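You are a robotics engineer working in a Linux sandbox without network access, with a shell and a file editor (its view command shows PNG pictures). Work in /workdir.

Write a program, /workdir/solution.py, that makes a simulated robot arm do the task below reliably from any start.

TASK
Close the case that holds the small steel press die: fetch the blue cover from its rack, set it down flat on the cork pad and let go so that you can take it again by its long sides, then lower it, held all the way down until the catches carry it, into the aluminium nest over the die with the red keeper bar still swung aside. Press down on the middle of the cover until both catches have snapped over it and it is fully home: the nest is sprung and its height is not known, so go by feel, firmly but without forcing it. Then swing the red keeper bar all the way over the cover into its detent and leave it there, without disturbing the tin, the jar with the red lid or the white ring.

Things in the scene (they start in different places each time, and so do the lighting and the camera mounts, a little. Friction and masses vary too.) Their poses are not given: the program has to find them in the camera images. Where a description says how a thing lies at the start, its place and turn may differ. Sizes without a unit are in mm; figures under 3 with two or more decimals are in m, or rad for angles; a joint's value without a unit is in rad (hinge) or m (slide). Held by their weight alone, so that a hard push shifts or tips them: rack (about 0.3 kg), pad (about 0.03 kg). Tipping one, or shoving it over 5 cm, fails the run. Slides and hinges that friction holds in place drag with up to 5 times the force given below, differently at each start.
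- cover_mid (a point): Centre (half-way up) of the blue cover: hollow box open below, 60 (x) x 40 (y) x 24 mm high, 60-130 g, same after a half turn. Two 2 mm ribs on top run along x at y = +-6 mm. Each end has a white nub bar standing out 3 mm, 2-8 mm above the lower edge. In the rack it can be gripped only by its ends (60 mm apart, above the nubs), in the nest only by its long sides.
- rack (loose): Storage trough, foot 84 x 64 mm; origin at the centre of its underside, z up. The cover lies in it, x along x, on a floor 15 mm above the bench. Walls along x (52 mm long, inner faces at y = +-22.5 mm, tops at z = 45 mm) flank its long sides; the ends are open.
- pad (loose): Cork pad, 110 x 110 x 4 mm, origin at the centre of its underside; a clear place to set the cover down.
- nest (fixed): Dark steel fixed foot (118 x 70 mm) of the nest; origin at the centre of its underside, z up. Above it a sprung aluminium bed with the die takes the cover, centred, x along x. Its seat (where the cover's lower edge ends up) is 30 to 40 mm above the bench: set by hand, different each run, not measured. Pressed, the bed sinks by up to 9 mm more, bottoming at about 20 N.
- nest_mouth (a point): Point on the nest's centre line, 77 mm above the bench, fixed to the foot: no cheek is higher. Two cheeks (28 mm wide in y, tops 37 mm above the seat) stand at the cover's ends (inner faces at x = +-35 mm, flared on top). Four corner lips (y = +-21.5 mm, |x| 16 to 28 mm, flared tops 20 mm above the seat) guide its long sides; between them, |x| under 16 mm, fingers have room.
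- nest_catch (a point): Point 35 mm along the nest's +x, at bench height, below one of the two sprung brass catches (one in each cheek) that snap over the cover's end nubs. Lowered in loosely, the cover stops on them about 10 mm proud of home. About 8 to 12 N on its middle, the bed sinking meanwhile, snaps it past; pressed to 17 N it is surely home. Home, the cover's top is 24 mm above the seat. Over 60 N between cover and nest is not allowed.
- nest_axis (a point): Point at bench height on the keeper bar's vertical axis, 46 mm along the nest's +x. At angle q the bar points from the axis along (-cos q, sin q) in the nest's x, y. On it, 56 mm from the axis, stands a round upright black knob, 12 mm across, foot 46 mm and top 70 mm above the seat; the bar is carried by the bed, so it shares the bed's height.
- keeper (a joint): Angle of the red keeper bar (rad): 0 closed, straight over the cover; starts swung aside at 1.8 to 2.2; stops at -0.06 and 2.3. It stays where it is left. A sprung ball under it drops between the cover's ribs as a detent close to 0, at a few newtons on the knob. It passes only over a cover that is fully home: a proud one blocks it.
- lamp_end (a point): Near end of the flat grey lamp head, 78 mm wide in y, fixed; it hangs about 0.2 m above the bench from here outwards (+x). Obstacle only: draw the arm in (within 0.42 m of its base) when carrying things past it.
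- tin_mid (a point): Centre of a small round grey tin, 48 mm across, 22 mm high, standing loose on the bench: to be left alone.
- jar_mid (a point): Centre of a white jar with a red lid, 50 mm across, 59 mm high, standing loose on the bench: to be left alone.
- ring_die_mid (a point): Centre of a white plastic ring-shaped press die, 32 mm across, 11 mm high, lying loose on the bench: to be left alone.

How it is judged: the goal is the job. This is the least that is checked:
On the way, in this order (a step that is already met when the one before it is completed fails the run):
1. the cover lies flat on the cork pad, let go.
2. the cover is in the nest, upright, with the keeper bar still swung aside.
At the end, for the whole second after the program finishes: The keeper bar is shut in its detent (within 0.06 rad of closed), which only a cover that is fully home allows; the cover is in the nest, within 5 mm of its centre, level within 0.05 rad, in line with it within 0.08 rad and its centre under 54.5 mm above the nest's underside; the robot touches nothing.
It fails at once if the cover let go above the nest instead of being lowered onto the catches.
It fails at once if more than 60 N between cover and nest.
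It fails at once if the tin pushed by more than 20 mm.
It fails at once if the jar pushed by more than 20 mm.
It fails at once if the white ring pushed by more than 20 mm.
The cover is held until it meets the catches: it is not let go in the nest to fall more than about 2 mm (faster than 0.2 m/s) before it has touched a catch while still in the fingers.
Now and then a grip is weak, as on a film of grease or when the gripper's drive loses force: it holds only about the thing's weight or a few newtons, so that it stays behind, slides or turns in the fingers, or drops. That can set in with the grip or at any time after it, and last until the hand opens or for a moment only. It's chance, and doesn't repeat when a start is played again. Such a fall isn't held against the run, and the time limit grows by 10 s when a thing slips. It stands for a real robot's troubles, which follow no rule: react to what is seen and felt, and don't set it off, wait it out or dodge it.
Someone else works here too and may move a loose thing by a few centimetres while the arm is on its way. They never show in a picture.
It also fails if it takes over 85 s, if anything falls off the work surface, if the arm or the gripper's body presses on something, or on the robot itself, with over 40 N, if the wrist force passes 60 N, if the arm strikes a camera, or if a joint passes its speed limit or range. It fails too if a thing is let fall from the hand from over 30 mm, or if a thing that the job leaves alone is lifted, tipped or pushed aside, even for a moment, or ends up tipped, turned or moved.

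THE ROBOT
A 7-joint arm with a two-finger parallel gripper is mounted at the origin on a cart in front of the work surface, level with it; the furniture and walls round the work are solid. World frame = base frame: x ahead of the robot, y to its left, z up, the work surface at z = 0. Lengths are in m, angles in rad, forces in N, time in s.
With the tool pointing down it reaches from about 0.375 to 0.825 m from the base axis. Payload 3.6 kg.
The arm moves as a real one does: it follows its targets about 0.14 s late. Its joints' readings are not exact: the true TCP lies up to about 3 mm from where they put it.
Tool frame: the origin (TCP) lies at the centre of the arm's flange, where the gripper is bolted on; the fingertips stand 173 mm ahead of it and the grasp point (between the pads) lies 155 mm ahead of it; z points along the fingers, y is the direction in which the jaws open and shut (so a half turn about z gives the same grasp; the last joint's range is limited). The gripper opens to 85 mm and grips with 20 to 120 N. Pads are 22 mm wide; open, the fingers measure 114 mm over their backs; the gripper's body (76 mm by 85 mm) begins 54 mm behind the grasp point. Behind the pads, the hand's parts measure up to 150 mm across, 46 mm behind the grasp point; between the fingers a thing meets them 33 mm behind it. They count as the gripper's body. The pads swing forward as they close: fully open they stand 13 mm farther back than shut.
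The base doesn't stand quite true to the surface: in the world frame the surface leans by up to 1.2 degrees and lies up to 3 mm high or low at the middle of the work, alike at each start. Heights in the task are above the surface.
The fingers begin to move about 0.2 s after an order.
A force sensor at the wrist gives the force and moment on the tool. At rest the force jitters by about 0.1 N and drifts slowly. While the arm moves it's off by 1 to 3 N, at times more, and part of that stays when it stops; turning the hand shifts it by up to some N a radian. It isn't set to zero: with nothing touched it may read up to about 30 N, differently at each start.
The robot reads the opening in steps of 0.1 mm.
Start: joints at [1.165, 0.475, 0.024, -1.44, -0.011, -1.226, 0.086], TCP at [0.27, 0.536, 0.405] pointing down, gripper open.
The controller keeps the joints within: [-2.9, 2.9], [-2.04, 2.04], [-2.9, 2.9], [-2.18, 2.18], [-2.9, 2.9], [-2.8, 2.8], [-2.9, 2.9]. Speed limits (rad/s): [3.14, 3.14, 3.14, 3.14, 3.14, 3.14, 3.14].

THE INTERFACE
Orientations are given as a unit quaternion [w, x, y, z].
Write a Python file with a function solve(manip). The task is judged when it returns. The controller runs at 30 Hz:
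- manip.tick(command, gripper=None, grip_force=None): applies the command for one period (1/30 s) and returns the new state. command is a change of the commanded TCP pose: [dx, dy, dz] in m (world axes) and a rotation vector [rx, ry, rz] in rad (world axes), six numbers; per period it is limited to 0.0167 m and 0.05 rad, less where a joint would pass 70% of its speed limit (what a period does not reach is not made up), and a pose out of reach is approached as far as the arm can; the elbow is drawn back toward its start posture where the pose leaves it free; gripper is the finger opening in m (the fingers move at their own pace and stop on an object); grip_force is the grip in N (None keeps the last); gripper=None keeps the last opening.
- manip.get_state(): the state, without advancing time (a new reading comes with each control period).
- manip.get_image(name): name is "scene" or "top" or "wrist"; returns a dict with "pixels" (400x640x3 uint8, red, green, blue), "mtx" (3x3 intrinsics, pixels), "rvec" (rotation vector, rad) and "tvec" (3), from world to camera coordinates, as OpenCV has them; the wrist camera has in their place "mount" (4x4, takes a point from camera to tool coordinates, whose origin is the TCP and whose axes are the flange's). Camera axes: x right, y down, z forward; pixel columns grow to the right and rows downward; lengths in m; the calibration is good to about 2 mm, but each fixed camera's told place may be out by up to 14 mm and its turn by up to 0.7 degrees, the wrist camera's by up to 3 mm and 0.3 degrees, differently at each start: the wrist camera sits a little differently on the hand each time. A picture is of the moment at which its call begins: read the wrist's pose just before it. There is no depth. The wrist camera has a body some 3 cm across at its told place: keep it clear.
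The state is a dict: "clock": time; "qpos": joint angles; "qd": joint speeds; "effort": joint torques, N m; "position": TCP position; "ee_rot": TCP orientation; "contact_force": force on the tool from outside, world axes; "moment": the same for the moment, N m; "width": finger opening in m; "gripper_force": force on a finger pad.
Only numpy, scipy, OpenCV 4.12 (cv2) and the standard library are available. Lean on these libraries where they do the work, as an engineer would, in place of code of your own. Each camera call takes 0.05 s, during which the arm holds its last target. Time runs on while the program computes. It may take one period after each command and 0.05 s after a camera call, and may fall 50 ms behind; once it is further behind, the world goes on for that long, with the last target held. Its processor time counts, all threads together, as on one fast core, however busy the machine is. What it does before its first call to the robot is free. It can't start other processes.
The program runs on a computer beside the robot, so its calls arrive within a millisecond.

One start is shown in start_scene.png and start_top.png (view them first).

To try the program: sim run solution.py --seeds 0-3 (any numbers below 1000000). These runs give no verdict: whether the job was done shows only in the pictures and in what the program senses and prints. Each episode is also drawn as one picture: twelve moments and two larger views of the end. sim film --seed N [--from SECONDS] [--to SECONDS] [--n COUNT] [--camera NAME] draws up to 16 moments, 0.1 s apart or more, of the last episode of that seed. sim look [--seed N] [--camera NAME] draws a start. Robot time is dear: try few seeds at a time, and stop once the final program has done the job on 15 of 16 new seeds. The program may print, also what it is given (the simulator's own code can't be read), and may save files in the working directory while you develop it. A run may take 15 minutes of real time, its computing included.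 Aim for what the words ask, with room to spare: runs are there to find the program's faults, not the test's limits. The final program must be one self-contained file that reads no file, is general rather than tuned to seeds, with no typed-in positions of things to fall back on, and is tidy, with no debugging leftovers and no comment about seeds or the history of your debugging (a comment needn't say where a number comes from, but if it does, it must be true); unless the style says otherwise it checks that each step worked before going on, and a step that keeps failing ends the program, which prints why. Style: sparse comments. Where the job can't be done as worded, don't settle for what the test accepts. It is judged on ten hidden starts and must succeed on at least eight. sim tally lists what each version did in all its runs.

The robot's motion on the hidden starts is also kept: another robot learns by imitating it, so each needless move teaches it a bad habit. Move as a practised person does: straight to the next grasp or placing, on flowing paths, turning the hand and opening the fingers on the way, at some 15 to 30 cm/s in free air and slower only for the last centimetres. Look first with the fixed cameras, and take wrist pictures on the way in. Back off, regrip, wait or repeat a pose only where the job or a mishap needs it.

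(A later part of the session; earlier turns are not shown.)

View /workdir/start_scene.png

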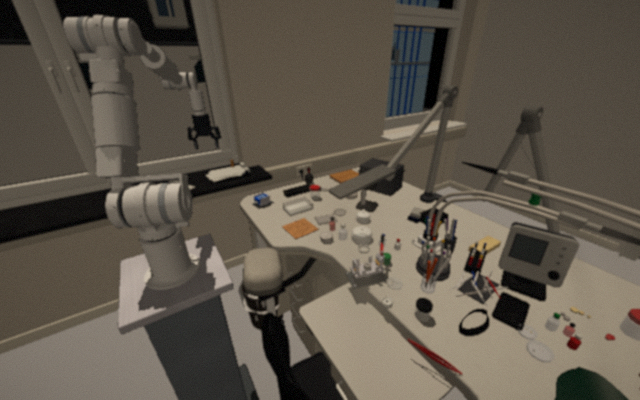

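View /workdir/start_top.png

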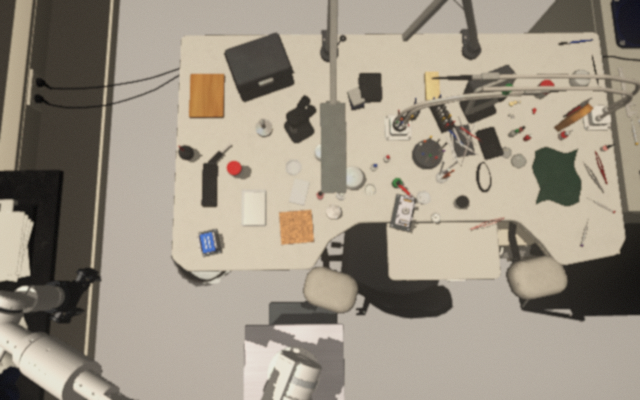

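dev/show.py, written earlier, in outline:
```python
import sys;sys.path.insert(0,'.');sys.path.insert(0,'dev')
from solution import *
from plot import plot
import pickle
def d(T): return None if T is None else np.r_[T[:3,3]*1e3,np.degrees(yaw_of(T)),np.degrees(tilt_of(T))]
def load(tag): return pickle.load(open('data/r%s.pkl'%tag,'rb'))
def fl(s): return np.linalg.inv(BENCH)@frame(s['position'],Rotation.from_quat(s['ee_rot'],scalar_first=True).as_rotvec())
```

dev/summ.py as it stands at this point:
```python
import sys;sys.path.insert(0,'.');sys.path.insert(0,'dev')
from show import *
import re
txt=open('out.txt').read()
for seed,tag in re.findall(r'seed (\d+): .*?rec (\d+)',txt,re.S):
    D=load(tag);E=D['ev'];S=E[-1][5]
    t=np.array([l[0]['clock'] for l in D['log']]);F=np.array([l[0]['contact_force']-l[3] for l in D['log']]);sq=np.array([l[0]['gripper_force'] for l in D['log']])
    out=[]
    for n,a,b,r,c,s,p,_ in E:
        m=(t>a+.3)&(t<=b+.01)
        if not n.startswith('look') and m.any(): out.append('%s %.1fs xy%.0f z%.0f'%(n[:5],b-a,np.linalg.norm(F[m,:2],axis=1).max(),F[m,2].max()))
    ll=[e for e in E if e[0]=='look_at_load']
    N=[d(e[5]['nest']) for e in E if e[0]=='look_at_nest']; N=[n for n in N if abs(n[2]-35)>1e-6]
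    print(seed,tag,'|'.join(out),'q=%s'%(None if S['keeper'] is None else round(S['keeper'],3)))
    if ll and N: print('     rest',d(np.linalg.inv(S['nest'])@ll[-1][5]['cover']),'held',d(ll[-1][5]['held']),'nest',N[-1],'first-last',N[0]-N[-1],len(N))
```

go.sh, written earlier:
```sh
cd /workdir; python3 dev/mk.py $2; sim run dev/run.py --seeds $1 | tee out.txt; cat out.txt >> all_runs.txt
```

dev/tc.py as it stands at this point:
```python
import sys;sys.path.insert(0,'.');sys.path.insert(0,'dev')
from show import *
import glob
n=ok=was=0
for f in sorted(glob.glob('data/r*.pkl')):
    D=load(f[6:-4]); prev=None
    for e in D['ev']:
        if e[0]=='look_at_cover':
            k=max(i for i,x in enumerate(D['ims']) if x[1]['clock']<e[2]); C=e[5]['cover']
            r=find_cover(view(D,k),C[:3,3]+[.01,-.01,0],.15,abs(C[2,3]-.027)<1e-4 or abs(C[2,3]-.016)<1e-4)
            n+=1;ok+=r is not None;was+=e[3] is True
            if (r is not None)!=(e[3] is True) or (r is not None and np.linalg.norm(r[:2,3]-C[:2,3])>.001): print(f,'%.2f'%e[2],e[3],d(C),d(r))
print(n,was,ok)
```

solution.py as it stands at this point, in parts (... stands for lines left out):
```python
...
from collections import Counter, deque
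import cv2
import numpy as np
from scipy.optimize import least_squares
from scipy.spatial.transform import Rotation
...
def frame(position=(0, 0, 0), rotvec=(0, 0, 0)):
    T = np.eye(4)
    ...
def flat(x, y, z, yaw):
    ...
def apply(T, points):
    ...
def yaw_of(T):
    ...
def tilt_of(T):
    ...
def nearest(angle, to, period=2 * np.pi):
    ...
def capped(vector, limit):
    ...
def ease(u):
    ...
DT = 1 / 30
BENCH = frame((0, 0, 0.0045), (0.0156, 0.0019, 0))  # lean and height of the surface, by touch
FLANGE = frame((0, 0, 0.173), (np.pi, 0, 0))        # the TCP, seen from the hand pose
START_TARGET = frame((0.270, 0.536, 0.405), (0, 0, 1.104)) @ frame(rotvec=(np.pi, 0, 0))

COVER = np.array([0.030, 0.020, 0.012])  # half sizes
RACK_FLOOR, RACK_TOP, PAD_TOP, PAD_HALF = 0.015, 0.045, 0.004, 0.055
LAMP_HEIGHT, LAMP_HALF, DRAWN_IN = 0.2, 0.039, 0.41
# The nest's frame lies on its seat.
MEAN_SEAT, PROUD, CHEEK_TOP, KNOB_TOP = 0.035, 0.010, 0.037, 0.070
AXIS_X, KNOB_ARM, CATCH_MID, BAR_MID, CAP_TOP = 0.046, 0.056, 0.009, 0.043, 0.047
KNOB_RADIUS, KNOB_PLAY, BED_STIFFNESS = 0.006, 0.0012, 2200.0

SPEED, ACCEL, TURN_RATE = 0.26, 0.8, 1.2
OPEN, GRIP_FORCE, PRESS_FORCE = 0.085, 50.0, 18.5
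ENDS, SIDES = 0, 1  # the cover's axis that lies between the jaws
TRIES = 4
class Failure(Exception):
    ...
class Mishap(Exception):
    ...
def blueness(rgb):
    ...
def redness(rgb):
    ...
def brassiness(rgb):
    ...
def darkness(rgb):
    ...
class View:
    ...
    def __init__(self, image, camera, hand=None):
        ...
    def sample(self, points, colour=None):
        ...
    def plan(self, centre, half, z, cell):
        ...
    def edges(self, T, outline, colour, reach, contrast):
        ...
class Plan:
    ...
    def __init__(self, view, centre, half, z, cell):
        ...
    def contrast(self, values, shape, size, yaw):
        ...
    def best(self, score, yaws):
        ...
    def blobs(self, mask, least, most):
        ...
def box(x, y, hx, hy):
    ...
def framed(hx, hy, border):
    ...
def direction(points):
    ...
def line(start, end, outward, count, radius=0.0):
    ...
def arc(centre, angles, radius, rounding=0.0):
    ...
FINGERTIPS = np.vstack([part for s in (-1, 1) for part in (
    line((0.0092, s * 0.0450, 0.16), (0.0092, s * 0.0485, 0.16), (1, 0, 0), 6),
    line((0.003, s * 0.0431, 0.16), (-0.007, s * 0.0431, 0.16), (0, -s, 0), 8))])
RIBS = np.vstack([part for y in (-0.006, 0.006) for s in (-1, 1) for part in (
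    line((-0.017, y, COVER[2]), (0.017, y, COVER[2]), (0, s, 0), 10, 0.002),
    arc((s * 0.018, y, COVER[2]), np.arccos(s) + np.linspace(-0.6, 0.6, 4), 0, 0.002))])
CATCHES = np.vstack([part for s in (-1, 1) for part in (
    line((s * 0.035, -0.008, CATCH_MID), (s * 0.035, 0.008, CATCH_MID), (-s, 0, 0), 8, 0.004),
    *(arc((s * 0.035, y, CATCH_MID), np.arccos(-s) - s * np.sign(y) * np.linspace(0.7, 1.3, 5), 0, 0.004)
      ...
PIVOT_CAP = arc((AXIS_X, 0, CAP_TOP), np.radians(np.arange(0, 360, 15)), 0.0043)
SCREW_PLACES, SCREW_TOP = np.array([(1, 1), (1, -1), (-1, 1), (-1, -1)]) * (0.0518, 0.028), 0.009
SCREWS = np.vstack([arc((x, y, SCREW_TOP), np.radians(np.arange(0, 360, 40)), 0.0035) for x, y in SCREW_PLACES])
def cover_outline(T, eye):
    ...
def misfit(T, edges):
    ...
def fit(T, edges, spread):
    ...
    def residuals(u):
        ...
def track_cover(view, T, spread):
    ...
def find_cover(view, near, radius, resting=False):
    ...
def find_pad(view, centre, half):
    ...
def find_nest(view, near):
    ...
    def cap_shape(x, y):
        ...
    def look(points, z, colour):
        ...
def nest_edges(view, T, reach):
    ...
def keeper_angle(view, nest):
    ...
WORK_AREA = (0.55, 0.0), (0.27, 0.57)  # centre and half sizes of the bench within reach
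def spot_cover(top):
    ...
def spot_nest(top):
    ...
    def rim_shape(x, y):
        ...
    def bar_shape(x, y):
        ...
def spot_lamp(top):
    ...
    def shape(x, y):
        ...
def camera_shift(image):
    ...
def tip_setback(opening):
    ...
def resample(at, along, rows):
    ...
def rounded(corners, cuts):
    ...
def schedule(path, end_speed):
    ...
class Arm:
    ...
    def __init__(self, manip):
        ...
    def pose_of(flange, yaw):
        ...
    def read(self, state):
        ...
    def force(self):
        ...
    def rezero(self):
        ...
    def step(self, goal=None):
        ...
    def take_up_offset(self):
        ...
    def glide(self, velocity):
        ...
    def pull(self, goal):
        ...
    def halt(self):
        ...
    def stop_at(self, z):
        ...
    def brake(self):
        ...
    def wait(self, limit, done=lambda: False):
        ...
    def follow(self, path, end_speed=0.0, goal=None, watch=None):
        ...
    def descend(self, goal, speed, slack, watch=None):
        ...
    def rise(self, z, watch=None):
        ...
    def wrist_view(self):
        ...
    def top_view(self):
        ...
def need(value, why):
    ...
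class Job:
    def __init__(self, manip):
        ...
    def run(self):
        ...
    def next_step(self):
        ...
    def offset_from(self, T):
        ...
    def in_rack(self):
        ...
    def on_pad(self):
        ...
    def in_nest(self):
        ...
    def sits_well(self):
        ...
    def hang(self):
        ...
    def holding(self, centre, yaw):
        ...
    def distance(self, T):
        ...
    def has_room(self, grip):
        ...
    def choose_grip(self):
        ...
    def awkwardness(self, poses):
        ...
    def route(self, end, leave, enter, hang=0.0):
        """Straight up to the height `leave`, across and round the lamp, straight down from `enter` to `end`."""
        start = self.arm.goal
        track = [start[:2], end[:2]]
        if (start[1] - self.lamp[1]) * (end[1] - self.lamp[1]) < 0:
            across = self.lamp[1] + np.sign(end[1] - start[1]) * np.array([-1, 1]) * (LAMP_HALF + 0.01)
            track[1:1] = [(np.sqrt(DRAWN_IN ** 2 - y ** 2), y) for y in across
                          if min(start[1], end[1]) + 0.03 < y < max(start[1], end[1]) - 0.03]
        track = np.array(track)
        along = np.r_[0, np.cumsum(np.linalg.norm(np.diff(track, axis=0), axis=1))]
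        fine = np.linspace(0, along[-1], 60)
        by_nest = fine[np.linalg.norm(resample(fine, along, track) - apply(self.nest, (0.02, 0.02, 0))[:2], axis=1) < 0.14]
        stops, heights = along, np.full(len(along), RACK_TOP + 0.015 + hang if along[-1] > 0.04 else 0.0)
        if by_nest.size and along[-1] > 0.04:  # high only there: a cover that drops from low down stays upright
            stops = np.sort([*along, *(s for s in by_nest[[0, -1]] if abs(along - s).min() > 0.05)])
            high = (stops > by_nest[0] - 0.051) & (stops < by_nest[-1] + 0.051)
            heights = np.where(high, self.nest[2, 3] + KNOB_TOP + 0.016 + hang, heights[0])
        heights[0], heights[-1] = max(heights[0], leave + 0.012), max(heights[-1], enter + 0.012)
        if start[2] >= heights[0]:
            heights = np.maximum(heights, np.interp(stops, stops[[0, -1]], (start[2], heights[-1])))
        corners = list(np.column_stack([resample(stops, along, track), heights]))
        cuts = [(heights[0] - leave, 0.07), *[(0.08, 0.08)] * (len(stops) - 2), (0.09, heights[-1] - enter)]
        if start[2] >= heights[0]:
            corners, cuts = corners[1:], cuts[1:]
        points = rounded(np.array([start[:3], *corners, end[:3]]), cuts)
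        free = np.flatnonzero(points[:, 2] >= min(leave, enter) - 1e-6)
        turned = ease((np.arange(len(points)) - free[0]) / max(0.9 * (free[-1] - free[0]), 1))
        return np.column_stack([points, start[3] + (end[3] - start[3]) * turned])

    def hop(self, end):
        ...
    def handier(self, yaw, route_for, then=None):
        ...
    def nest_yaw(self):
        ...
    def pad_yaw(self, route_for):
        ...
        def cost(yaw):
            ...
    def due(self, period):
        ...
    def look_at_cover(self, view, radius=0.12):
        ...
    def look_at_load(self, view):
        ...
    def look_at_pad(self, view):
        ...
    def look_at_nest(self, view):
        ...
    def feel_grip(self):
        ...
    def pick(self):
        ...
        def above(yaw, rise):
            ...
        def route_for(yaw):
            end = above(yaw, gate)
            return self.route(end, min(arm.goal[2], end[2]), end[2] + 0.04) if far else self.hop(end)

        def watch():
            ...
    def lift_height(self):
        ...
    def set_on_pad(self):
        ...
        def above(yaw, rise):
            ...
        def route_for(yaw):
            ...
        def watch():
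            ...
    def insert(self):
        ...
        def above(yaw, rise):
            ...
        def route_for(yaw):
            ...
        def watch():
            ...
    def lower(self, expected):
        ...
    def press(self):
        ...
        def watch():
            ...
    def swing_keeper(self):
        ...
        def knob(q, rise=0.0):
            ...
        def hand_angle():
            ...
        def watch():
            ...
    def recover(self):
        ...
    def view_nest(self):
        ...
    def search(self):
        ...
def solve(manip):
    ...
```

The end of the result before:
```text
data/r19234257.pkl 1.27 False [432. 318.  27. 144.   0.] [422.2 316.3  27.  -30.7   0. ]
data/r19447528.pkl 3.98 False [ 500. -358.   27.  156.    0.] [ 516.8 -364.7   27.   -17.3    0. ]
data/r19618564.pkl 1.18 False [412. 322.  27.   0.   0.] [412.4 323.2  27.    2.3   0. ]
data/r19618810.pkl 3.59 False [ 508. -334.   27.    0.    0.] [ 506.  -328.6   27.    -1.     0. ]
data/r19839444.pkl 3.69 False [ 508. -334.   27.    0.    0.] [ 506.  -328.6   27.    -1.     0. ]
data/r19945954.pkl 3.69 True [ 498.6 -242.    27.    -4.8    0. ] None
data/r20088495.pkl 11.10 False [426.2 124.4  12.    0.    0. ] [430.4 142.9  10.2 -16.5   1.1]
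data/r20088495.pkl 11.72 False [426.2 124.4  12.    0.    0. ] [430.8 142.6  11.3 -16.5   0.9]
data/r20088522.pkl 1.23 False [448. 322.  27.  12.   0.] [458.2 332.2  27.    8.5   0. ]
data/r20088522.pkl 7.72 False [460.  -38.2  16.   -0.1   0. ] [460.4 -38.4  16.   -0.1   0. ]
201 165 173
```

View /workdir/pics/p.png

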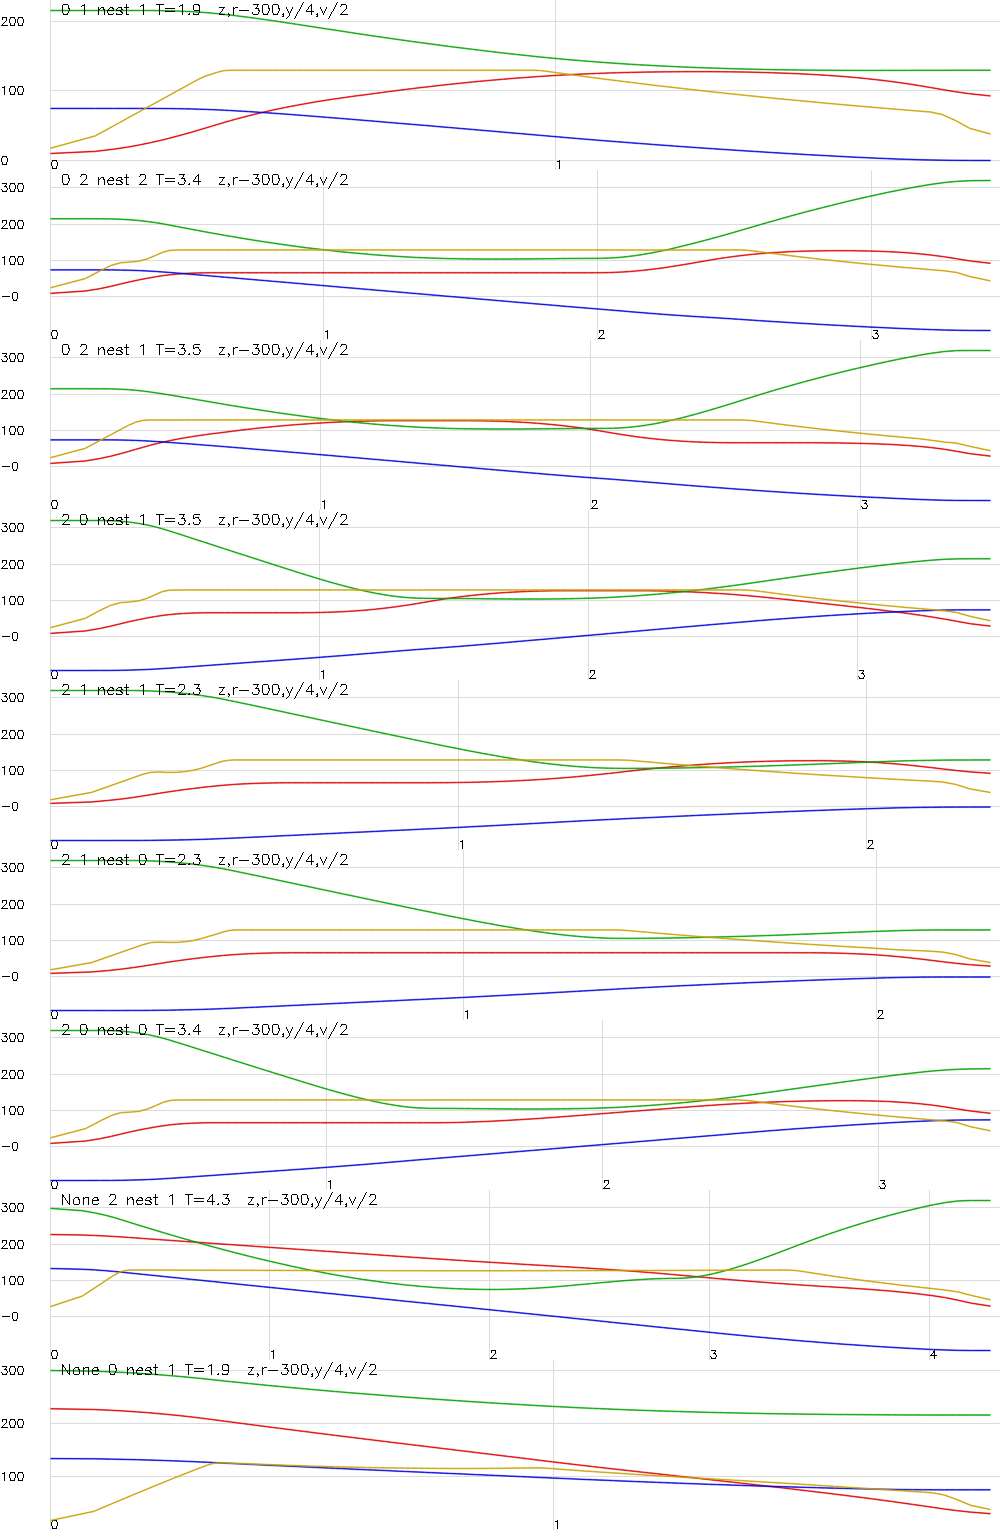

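```bash
cd /workdir; python3 - <<'E'
import sys;sys.path.insert(0,'.');sys.path.insert(0,'dev')
from show import *
import glob
for f in sorted(glob.glob('data/r*.pkl')):
    D=load(f[6:-4]); Q=np.array([l[0]['qpos'] for l in D['log']]);P=np.array([l[0]['position'] for l in D['log']])
    print(f[6:-4],'%.2f %.2f r=%.3f'%(abs(Q[:,3]).max(),abs(Q[:,6]).max(),np.hypot(P[:,0],P[:,1]).min()),end='; ')
s=open('solution.py').read()
def rep(a,b,n=1):
    global s
    assert s.count(a)>=1,a
    s=s.replace(a,b)
rep('''            return self.route(end, min(arm.goal[2], end[2]), end[2] + 0.04) if far else self.hop(end)''','''            if not far and arm.goal[2] < end[2] + 0.012:
                return self.hop(end)
            return self.route(end, min(arm.goal[2], end[2]), end[2] + 0.04 * far)''')
rep('''        track = np.array(track)
        along''','''        chord = np.linspace(track[0], track[1], 9)[1:-1]
        inmost = chord[np.linalg.norm(chord, axis=1).argmin()]
        if np.linalg.norm(inmost) < INNER_REACH and np.linalg.norm(track[1] - track[0]) > 0.3:
            track.insert(1, inmost * DRAWN_IN / np.linalg.norm(inmost))
        track = np.array(track)
        along''')
rep("LAMP_HEIGHT, LAMP_HALF, DRAWN_IN = 0.2, 0.039, 0.41","LAMP_HEIGHT, LAMP_HALF = 0.2, 0.039\nINNER_REACH, DRAWN_IN = 0.385, 0.41")
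open('solution.py','w').write(s)
E
echo; bash dev/go.sh 20,22,23,25 "(0,1.0)" ; python3 dev/summ.py
```

```text
19181960 1.85 0.38 r=0.525; 19234257 2.10 1.39 r=0.410; 19447353 2.03 1.71 r=0.409; 19447484 2.10 2.17 r=0.378; 19447528 2.11 2.04 r=0.378; 19447845 2.05 2.00 r=0.404; 19618360 2.06 2.45 r=0.374; 19618564 2.07 1.80 r=0.404; 19618662 2.06 1.34 r=0.411; 19618810 2.09 2.19 r=0.376; 19662720 2.11 1.34 r=0.410; 19666028 2.07 1.44 r=0.410; 19838892 2.06 2.47 r=0.374; 19839199 2.12 2.17 r=0.378; 19839444 2.09 2.18 r=0.376; 19839637 2.08 1.22 r=0.409; 19903241 2.12 1.33 r=0.410; 19910025 2.08 1.62 r=0.410; 19916302 2.10 1.76 r=0.395; 19945954 2.08 1.99 r=0.379; 20087998 2.08 2.21 r=0.380; 20088495 2.04 1.18 r=0.420; 20088522 2.05 1.67 r=0.409; 20088636 2.09 2.16 r=0.380; 
seed 20: ran (9.43 s, 0.15 s of it while the program computed)
  peaks (forces smoothed over 0.04 s; joint_speed as a share of its limit): {'wrist_N': 16.58, 'joint_speed': 0.31}; upsets: ['pad was moved 26 mm at 1.2 s']
  printed:
    rec 20314841
    set_on_pad: the cover slipped out of the fingers
    Stopped: the cover is lost, or does not lie with its top up
seed 22: ran (13.51 s, 0.11 s of it while the program computed)
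  peaks (forces smoothed over 0.04 s; joint_speed as a share of its limit): {'wrist_N': 51.3, 'joint_speed': 0.42}
  printed:
    rec 20314863
    set_on_pad: the cover slipped out of the fingers
    pick: the hand could not get down
    pick: the hand could not get down
    pick: the hand could not get down
    pick: the hand could not get down
    Stopped: pick went wrong 4 times
seed 23: ran (9.73 s, 0.12 s of it while the program computed)
  peaks (forces smoothed over 0.04 s; joint_speed as a share of its limit): {'wrist_N': 15.14, 'joint_speed': 0.22}; upsets: ['pad was moved 27 mm at 1.8 s']
  printed:
    rec 20314586
    set_on_pad: the cover slipped out of the fingers
    Stopped: the cover is lost, or does not lie with its top up
seed 25: ran (17.33 s, 0.27 s of it while the program computed)
  peaks (forces smoothed over 0.04 s; joint_speed as a share of its limit): {'wrist_N': 15.84, 'joint_speed': 0.62}
  printed:
    rec 20314357
    set_on_pad: the cover stayed behind
    pick: the hand could not get down
    pick: the cover is not where it was
    Stopped: the cover is lost, or does not lie with its top up
seed 20 drawn, picture: /workdir/pics/film_36_20.png
seed 22 drawn, picture: /workdir/pics/film_36_22.png
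seed 23 drawn, picture: /workdir/pics/film_36_23.png
seed 25 drawn, picture: /workdir/pics/film_36_25.png
4 run
20 20314841 pick 5.1s xy3 z2|set_o 1.5s xy3 z1|searc 1.1s xy1 z1|recov 1.3s xy1 z1 q=None
22 20314863 pick 2.7s xy2 z3|set_o 1.5s xy3 z1|recov 0.5s xy1 z0|pick 1.3s xy7 z41|searc 0.9s xy1 z1|recov 0.9s xy1 z1|pick 1.1s xy8 z46|searc 0.9s xy2 z1|recov 0.9s xy2 z1|pick 1.1s xy9 z47|searc 0.9s xy1 z1|recov 0.9s xy1 z1|pick 1.1s xy7 z47 q=None
23 20314586 pick 5.1s xy2 z3|set_o 1.5s xy3 z2|searc 1.5s xy1 z1|recov 1.7s xy1 z1 q=None
25 20314357 pick 2.6s xy4 z3|set_o 1.4s xy2 z3|recov 0.5s xy1 z0|pick 1.4s xy5 z16|searc 0.5s xy1 z0|recov 0.5s xy1 z0|pick 1.6s xy4 z4|set_o 4.4s xy5 z1|pick 1.6s xy1 z1|searc 1.6s xy2 z1|recov 1.6s xy2 z1 q=None
```

```bash
cd /workdir; python3 - <<'E'
import sys;sys.path.insert(0,'.');sys.path.insert(0,'dev')
from show import *
rows=[]
for tag in ('20314841','20314863','20314586','20314357'):
    D=load(tag); t=[e[2] for e in D['ev'] if e[0]=='set_on_pad'][0]
    I=[x for x in D['ims'] if x[1]['clock']>t]; I=[I[0],I[min(2,len(I)-1)],I[-1]]
    rows.append(np.hstack([x[2]['pixels'] for x in I]))
    for e in D['ev']:
        if t-.3<e[2]<t+(3 if tag!='20314357' else 20): print(tag,e[0],'%.2f'%e[2],e[3],d(e[5]['cover']),d(e[5]['held']),e[6]*1e3)
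cv2.imwrite('pics/z.png',np.vstack(rows)[...,::-1])
E
python3 dev/show.py 20314357 >/dev/null
```

View /workdir/pics/z.png

View /workdir/pics/w.png

```text
20314841 set_on_pad 6.80 Mishap('the cover slipped out of the fingers') [ 383.  -147.9  134.1    4.4    1.2] None [ 385.2 -140.5  128.5 1632.1]
20314841 look_at_cover 7.28 False [ 383.  -147.9   12.     0.     0. ] None [ 400.2  -84.9  129.7 1597.3]
20314841 look_at_cover 8.13 False [ 383.  -147.9   12.     0.     0. ] None [ 352.8 -136.7  172.1 1596.4]
20314841 search 8.13 Failure('the cover is lost, or does not lie with its top up') [ 383.  -147.9   12.     0.     0. ] None [ 352.8 -136.7  172.1 1596.4]
20314841 recover 8.13 Failure('the cover is lost, or does not lie with its top up') [ 383.  -147.9   12.     0.     0. ] None [ 352.8 -136.7  172.1 1596.4]
20314863 set_on_pad 4.33 Mishap('the cover slipped out of the fingers') [408.7  82.8 132.8   5.    1.2] None [ 408.7   74.1  127.8 1639.2]
20314863 look_at_cover 4.81 True [430.5  92.   11.4  -4.5   1.6] None [ 404.7   17.9  129.4 1587.4]
20314863 search 4.81 None [430.5  92.   11.4  -4.5   1.6] None [ 404.7   17.9  129.4 1587.4]
20314863 recover 4.81 None [430.5  92.   11.4  -4.5   1.6] None [ 404.7   17.9  129.4 1587.4]
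20314863 look_at_cover 5.06 True [430.5  91.8  11.6  -4.5   1.4] None [ 404.1   19.4  129.3 1573.3]
20314863 look_at_cover 5.31 True [430.6  91.6  11.7  -4.4   0.4] None [ 419.2   59.4  116.8 1553.1]
20314863 look_at_cover 5.56 True [431.   91.2  11.7  -4.3   0.5] None [ 431.    88.9   83.5 1514. ]
20314863 look_at_cover 5.81 True [431.1  90.9  11.7  -4.2   0.7] None [ 433.    93.8   44.6 1496.7]
20314863 pick 6.11 Mishap('the hand could not get down') [431.1  90.9  11.7  -4.2   0.7] None [ 434.6   91.6   24.1 1505. ]
20314863 look_at_cover 7.03 True [431.2  91.   10.9  -4.3   0.8] None [ 432.9   91.8  123.7 1498.3]
20314863 search 7.03 None [431.2  91.   10.9  -4.3   0.8] None [ 432.9   91.8  123.7 1498.3]
20314863 recover 7.03 None [431.2  91.   10.9  -4.3   0.8] None [ 432.9   91.8  123.7 1498.3]
20314586 set_on_pad 6.73 Mishap('the cover slipped out of the fingers') [ 381.8 -149.6   73.6  -19.7    0.7] None [ 384.  -142.1   67.5 1237.6]
20314586 look_at_cover 7.22 False [ 381.8 -149.6   12.     0.     0. ] None [ 404.2  -87.9   67.3 1296.7]
20314586 look_at_cover 8.43 False [ 381.8 -149.6   12.     0.     0. ] None [ 351.9 -137.2  171.8 1295. ]
20314586 search 8.43 Failure('the cover is lost, or does not lie with its top up') [ 381.8 -149.6   12.     0.     0. ] None [ 351.9 -137.2  171.8 1295. ]
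20314586 recover 8.43 Failure('the cover is lost, or does not lie with its top up') [ 381.8 -149.6   12.     0.     0. ] None [ 351.9 -137.2  171.8 1295. ]
20314357 look_at_load 4.35 Mishap('the cover stayed behind') [423.8 126.1  28.2   8.4   2.5] None [ 423.1  104.6   68.7 1735.8]
20314357 set_on_pad 4.35 Mishap('the cover stayed behind') [423.8 126.1  28.2   8.4   2.5] None [ 423.1  104.6   68.7 1735.8]
20314357 look_at_cover 4.83 True [422.8 138.3  12.2  29.3   0.6] None [ 418.8   64.5   67.8 1749. ]
20314357 search 4.83 None [422.8 138.3  12.2  29.3   0.6] None [ 418.8   64.5   67.8 1749. ]
20314357 recover 4.83 None [422.8 138.3  12.2  29.3   0.6] None [ 418.8   64.5   67.8 1749. ]
20314357 look_at_cover 5.08 True [422.9 138.2  12.2  29.1   1.1] None [ 417.6   71.    67.8 1754.2]
20314357 look_at_cover 5.33 True [423.1 138.3  11.5  29.2   0.7] None [ 421.9  112.    71.3 1888.9]
20314357 look_at_cover 5.58 True [423.4 138.   11.5  29.3   0.7] None [ 423.4  138.1   63.1 2022.4]
20314357 look_at_cover 5.83 True [423.5 137.7  11.6  29.4   0.4] None [ 424.8  140.2   32.8 2080.4]
20314357 pick 6.27 Mishap('the hand could not get down') [423.5 137.7  11.6  29.4   0.4] None [ 424.4  137.9   16.9 2084.3]
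20314357 look_at_cover 6.82 True [423.3 137.9  11.7  29.3   0.7] None [ 423.5  137.3   54.6 2084.1]
20314357 search 6.82 None [423.3 137.9  11.7  29.3   0.7] None [ 423.5  137.3   54.6 2084.1]
20314357 recover 6.82 None [423.3 137.9  11.7  29.3   0.7] None [ 423.5  137.3   54.6 2084.1]
20314357 look_at_cover 7.30 True [423.4 137.8  11.8  29.3   0.4] None [ 424.4  138.3   29.1 2082.2]
20314357 pick 8.40 None [423.4 137.8  11.8  29.3   0.4] [  0.    0.    6.3 -90.    0. ] [ 423.7  137.6    5.5 2082. ]
20314357 look_at_load 8.82 None [421.1 134.6  32.2  29.3   0.9] [ -0.    0.2   6.2 -89.7   0.8] [ 421.4  132.2   34.3 2071.3]
20314357 look_at_load 9.13 None [422.1  86.3  69.   23.2   0.7] [ -0.2   0.1   6.  -89.5   0.7] [ 421.4   75.2   64.5 1940.5]
20314357 look_at_pad 9.13 None [422.1  86.3  69.   23.2   0.7] [ -0.2   0.1   6.  -89.5   0.7] [ 421.4   75.2   64.5 1940.5]
20314357 look_at_load 9.45 None [378.5  71.8  63.8  15.6   0.7] [ -2.4  -0.   -1.  -89.8   0.7] [ 364.9   83.8   65.  1832. ]
20314357 look_at_pad 9.45 None [378.5  71.8  63.8  15.6   0.7] [ -2.4  -0.   -1.  -89.8   0.7] [ 364.9   83.8   65.  1832. ]
20314357 look_at_load 9.77 None [311.7 120.9  64.8  14.6   1. ] [ -2.3   0.2  -0.7 -89.6   0.6] [ 303.7  127.9   65.9 1817.9]
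20314357 look_at_pad 9.77 None [311.7 120.9  64.8  14.6   1. ] [ -2.3   0.2  -0.7 -89.6   0.6] [ 303.7  127.9   65.9 1817.9]
20314357 look_at_load 10.08 None [287.6 118.7  62.5  13.1   1.2] [ -2.3   0.2  -0.7 -89.6   0.7] [ 285.1  116.6   60.5 1786.8]
20314357 look_at_pad 10.08 None [287.6 118.7  62.5  13.1   1.2] [ -2.3   0.2  -0.7 -89.6   0.7] [ 285.1  116.6   60.5 1786.8]
20314357 look_at_pad 12.77 None [275.2 115.1  16.   12.3   0. ] None [ 272.5  117.1   18.6 1780.4]
20314357 look_at_cover 12.77 True [272.3 116.4  16.   12.9   0. ] None [ 272.5  117.1   18.6 1780.4]
20314357 set_on_pad 12.77 None [272.3 116.4  16.   12.9   0. ] None [ 272.5  117.1   18.6 1780.4]
20314357 look_at_cover 13.38 False [272.3 116.4  16.   12.9   0. ] None [ 273.6  118.5   34.8 1356.3]
20314357 look_at_cover 14.00 False [272.3 116.4  16.   12.9   0. ] None [275.2 120.9  35.7 621.7]
20314357 look_at_cover 14.35 False [272.3 116.4  16.   12.9   0. ] None [277.3 121.5  35.7 266.9]
20314357 pick 14.35 Mishap('the cover is not where it was') [272.3 116.4  16.   12.9   0. ] None [277.3 121.5  35.7 266.9]
20314357 look_at_cover 14.87 False [272.3 116.4  12.    0.    0. ] None [275.7 121.4  63.5 225.8]
20314357 look_at_cover 15.95 False [272.3 116.4  12.    0.    0. ] None [251.8 110.5 178.3 231.4]
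20314357 search 15.95 Failure('the cover is lost, or does not lie with its top up') [272.3 116.4  12.    0.    0. ] None [251.8 110.5 178.3 231.4]
20314357 recover 15.95 Failure('the cover is lost, or does not lie with its top up') [272.3 116.4  12.    0.    0. ] None [251.8 110.5 178.3 231.4]
```

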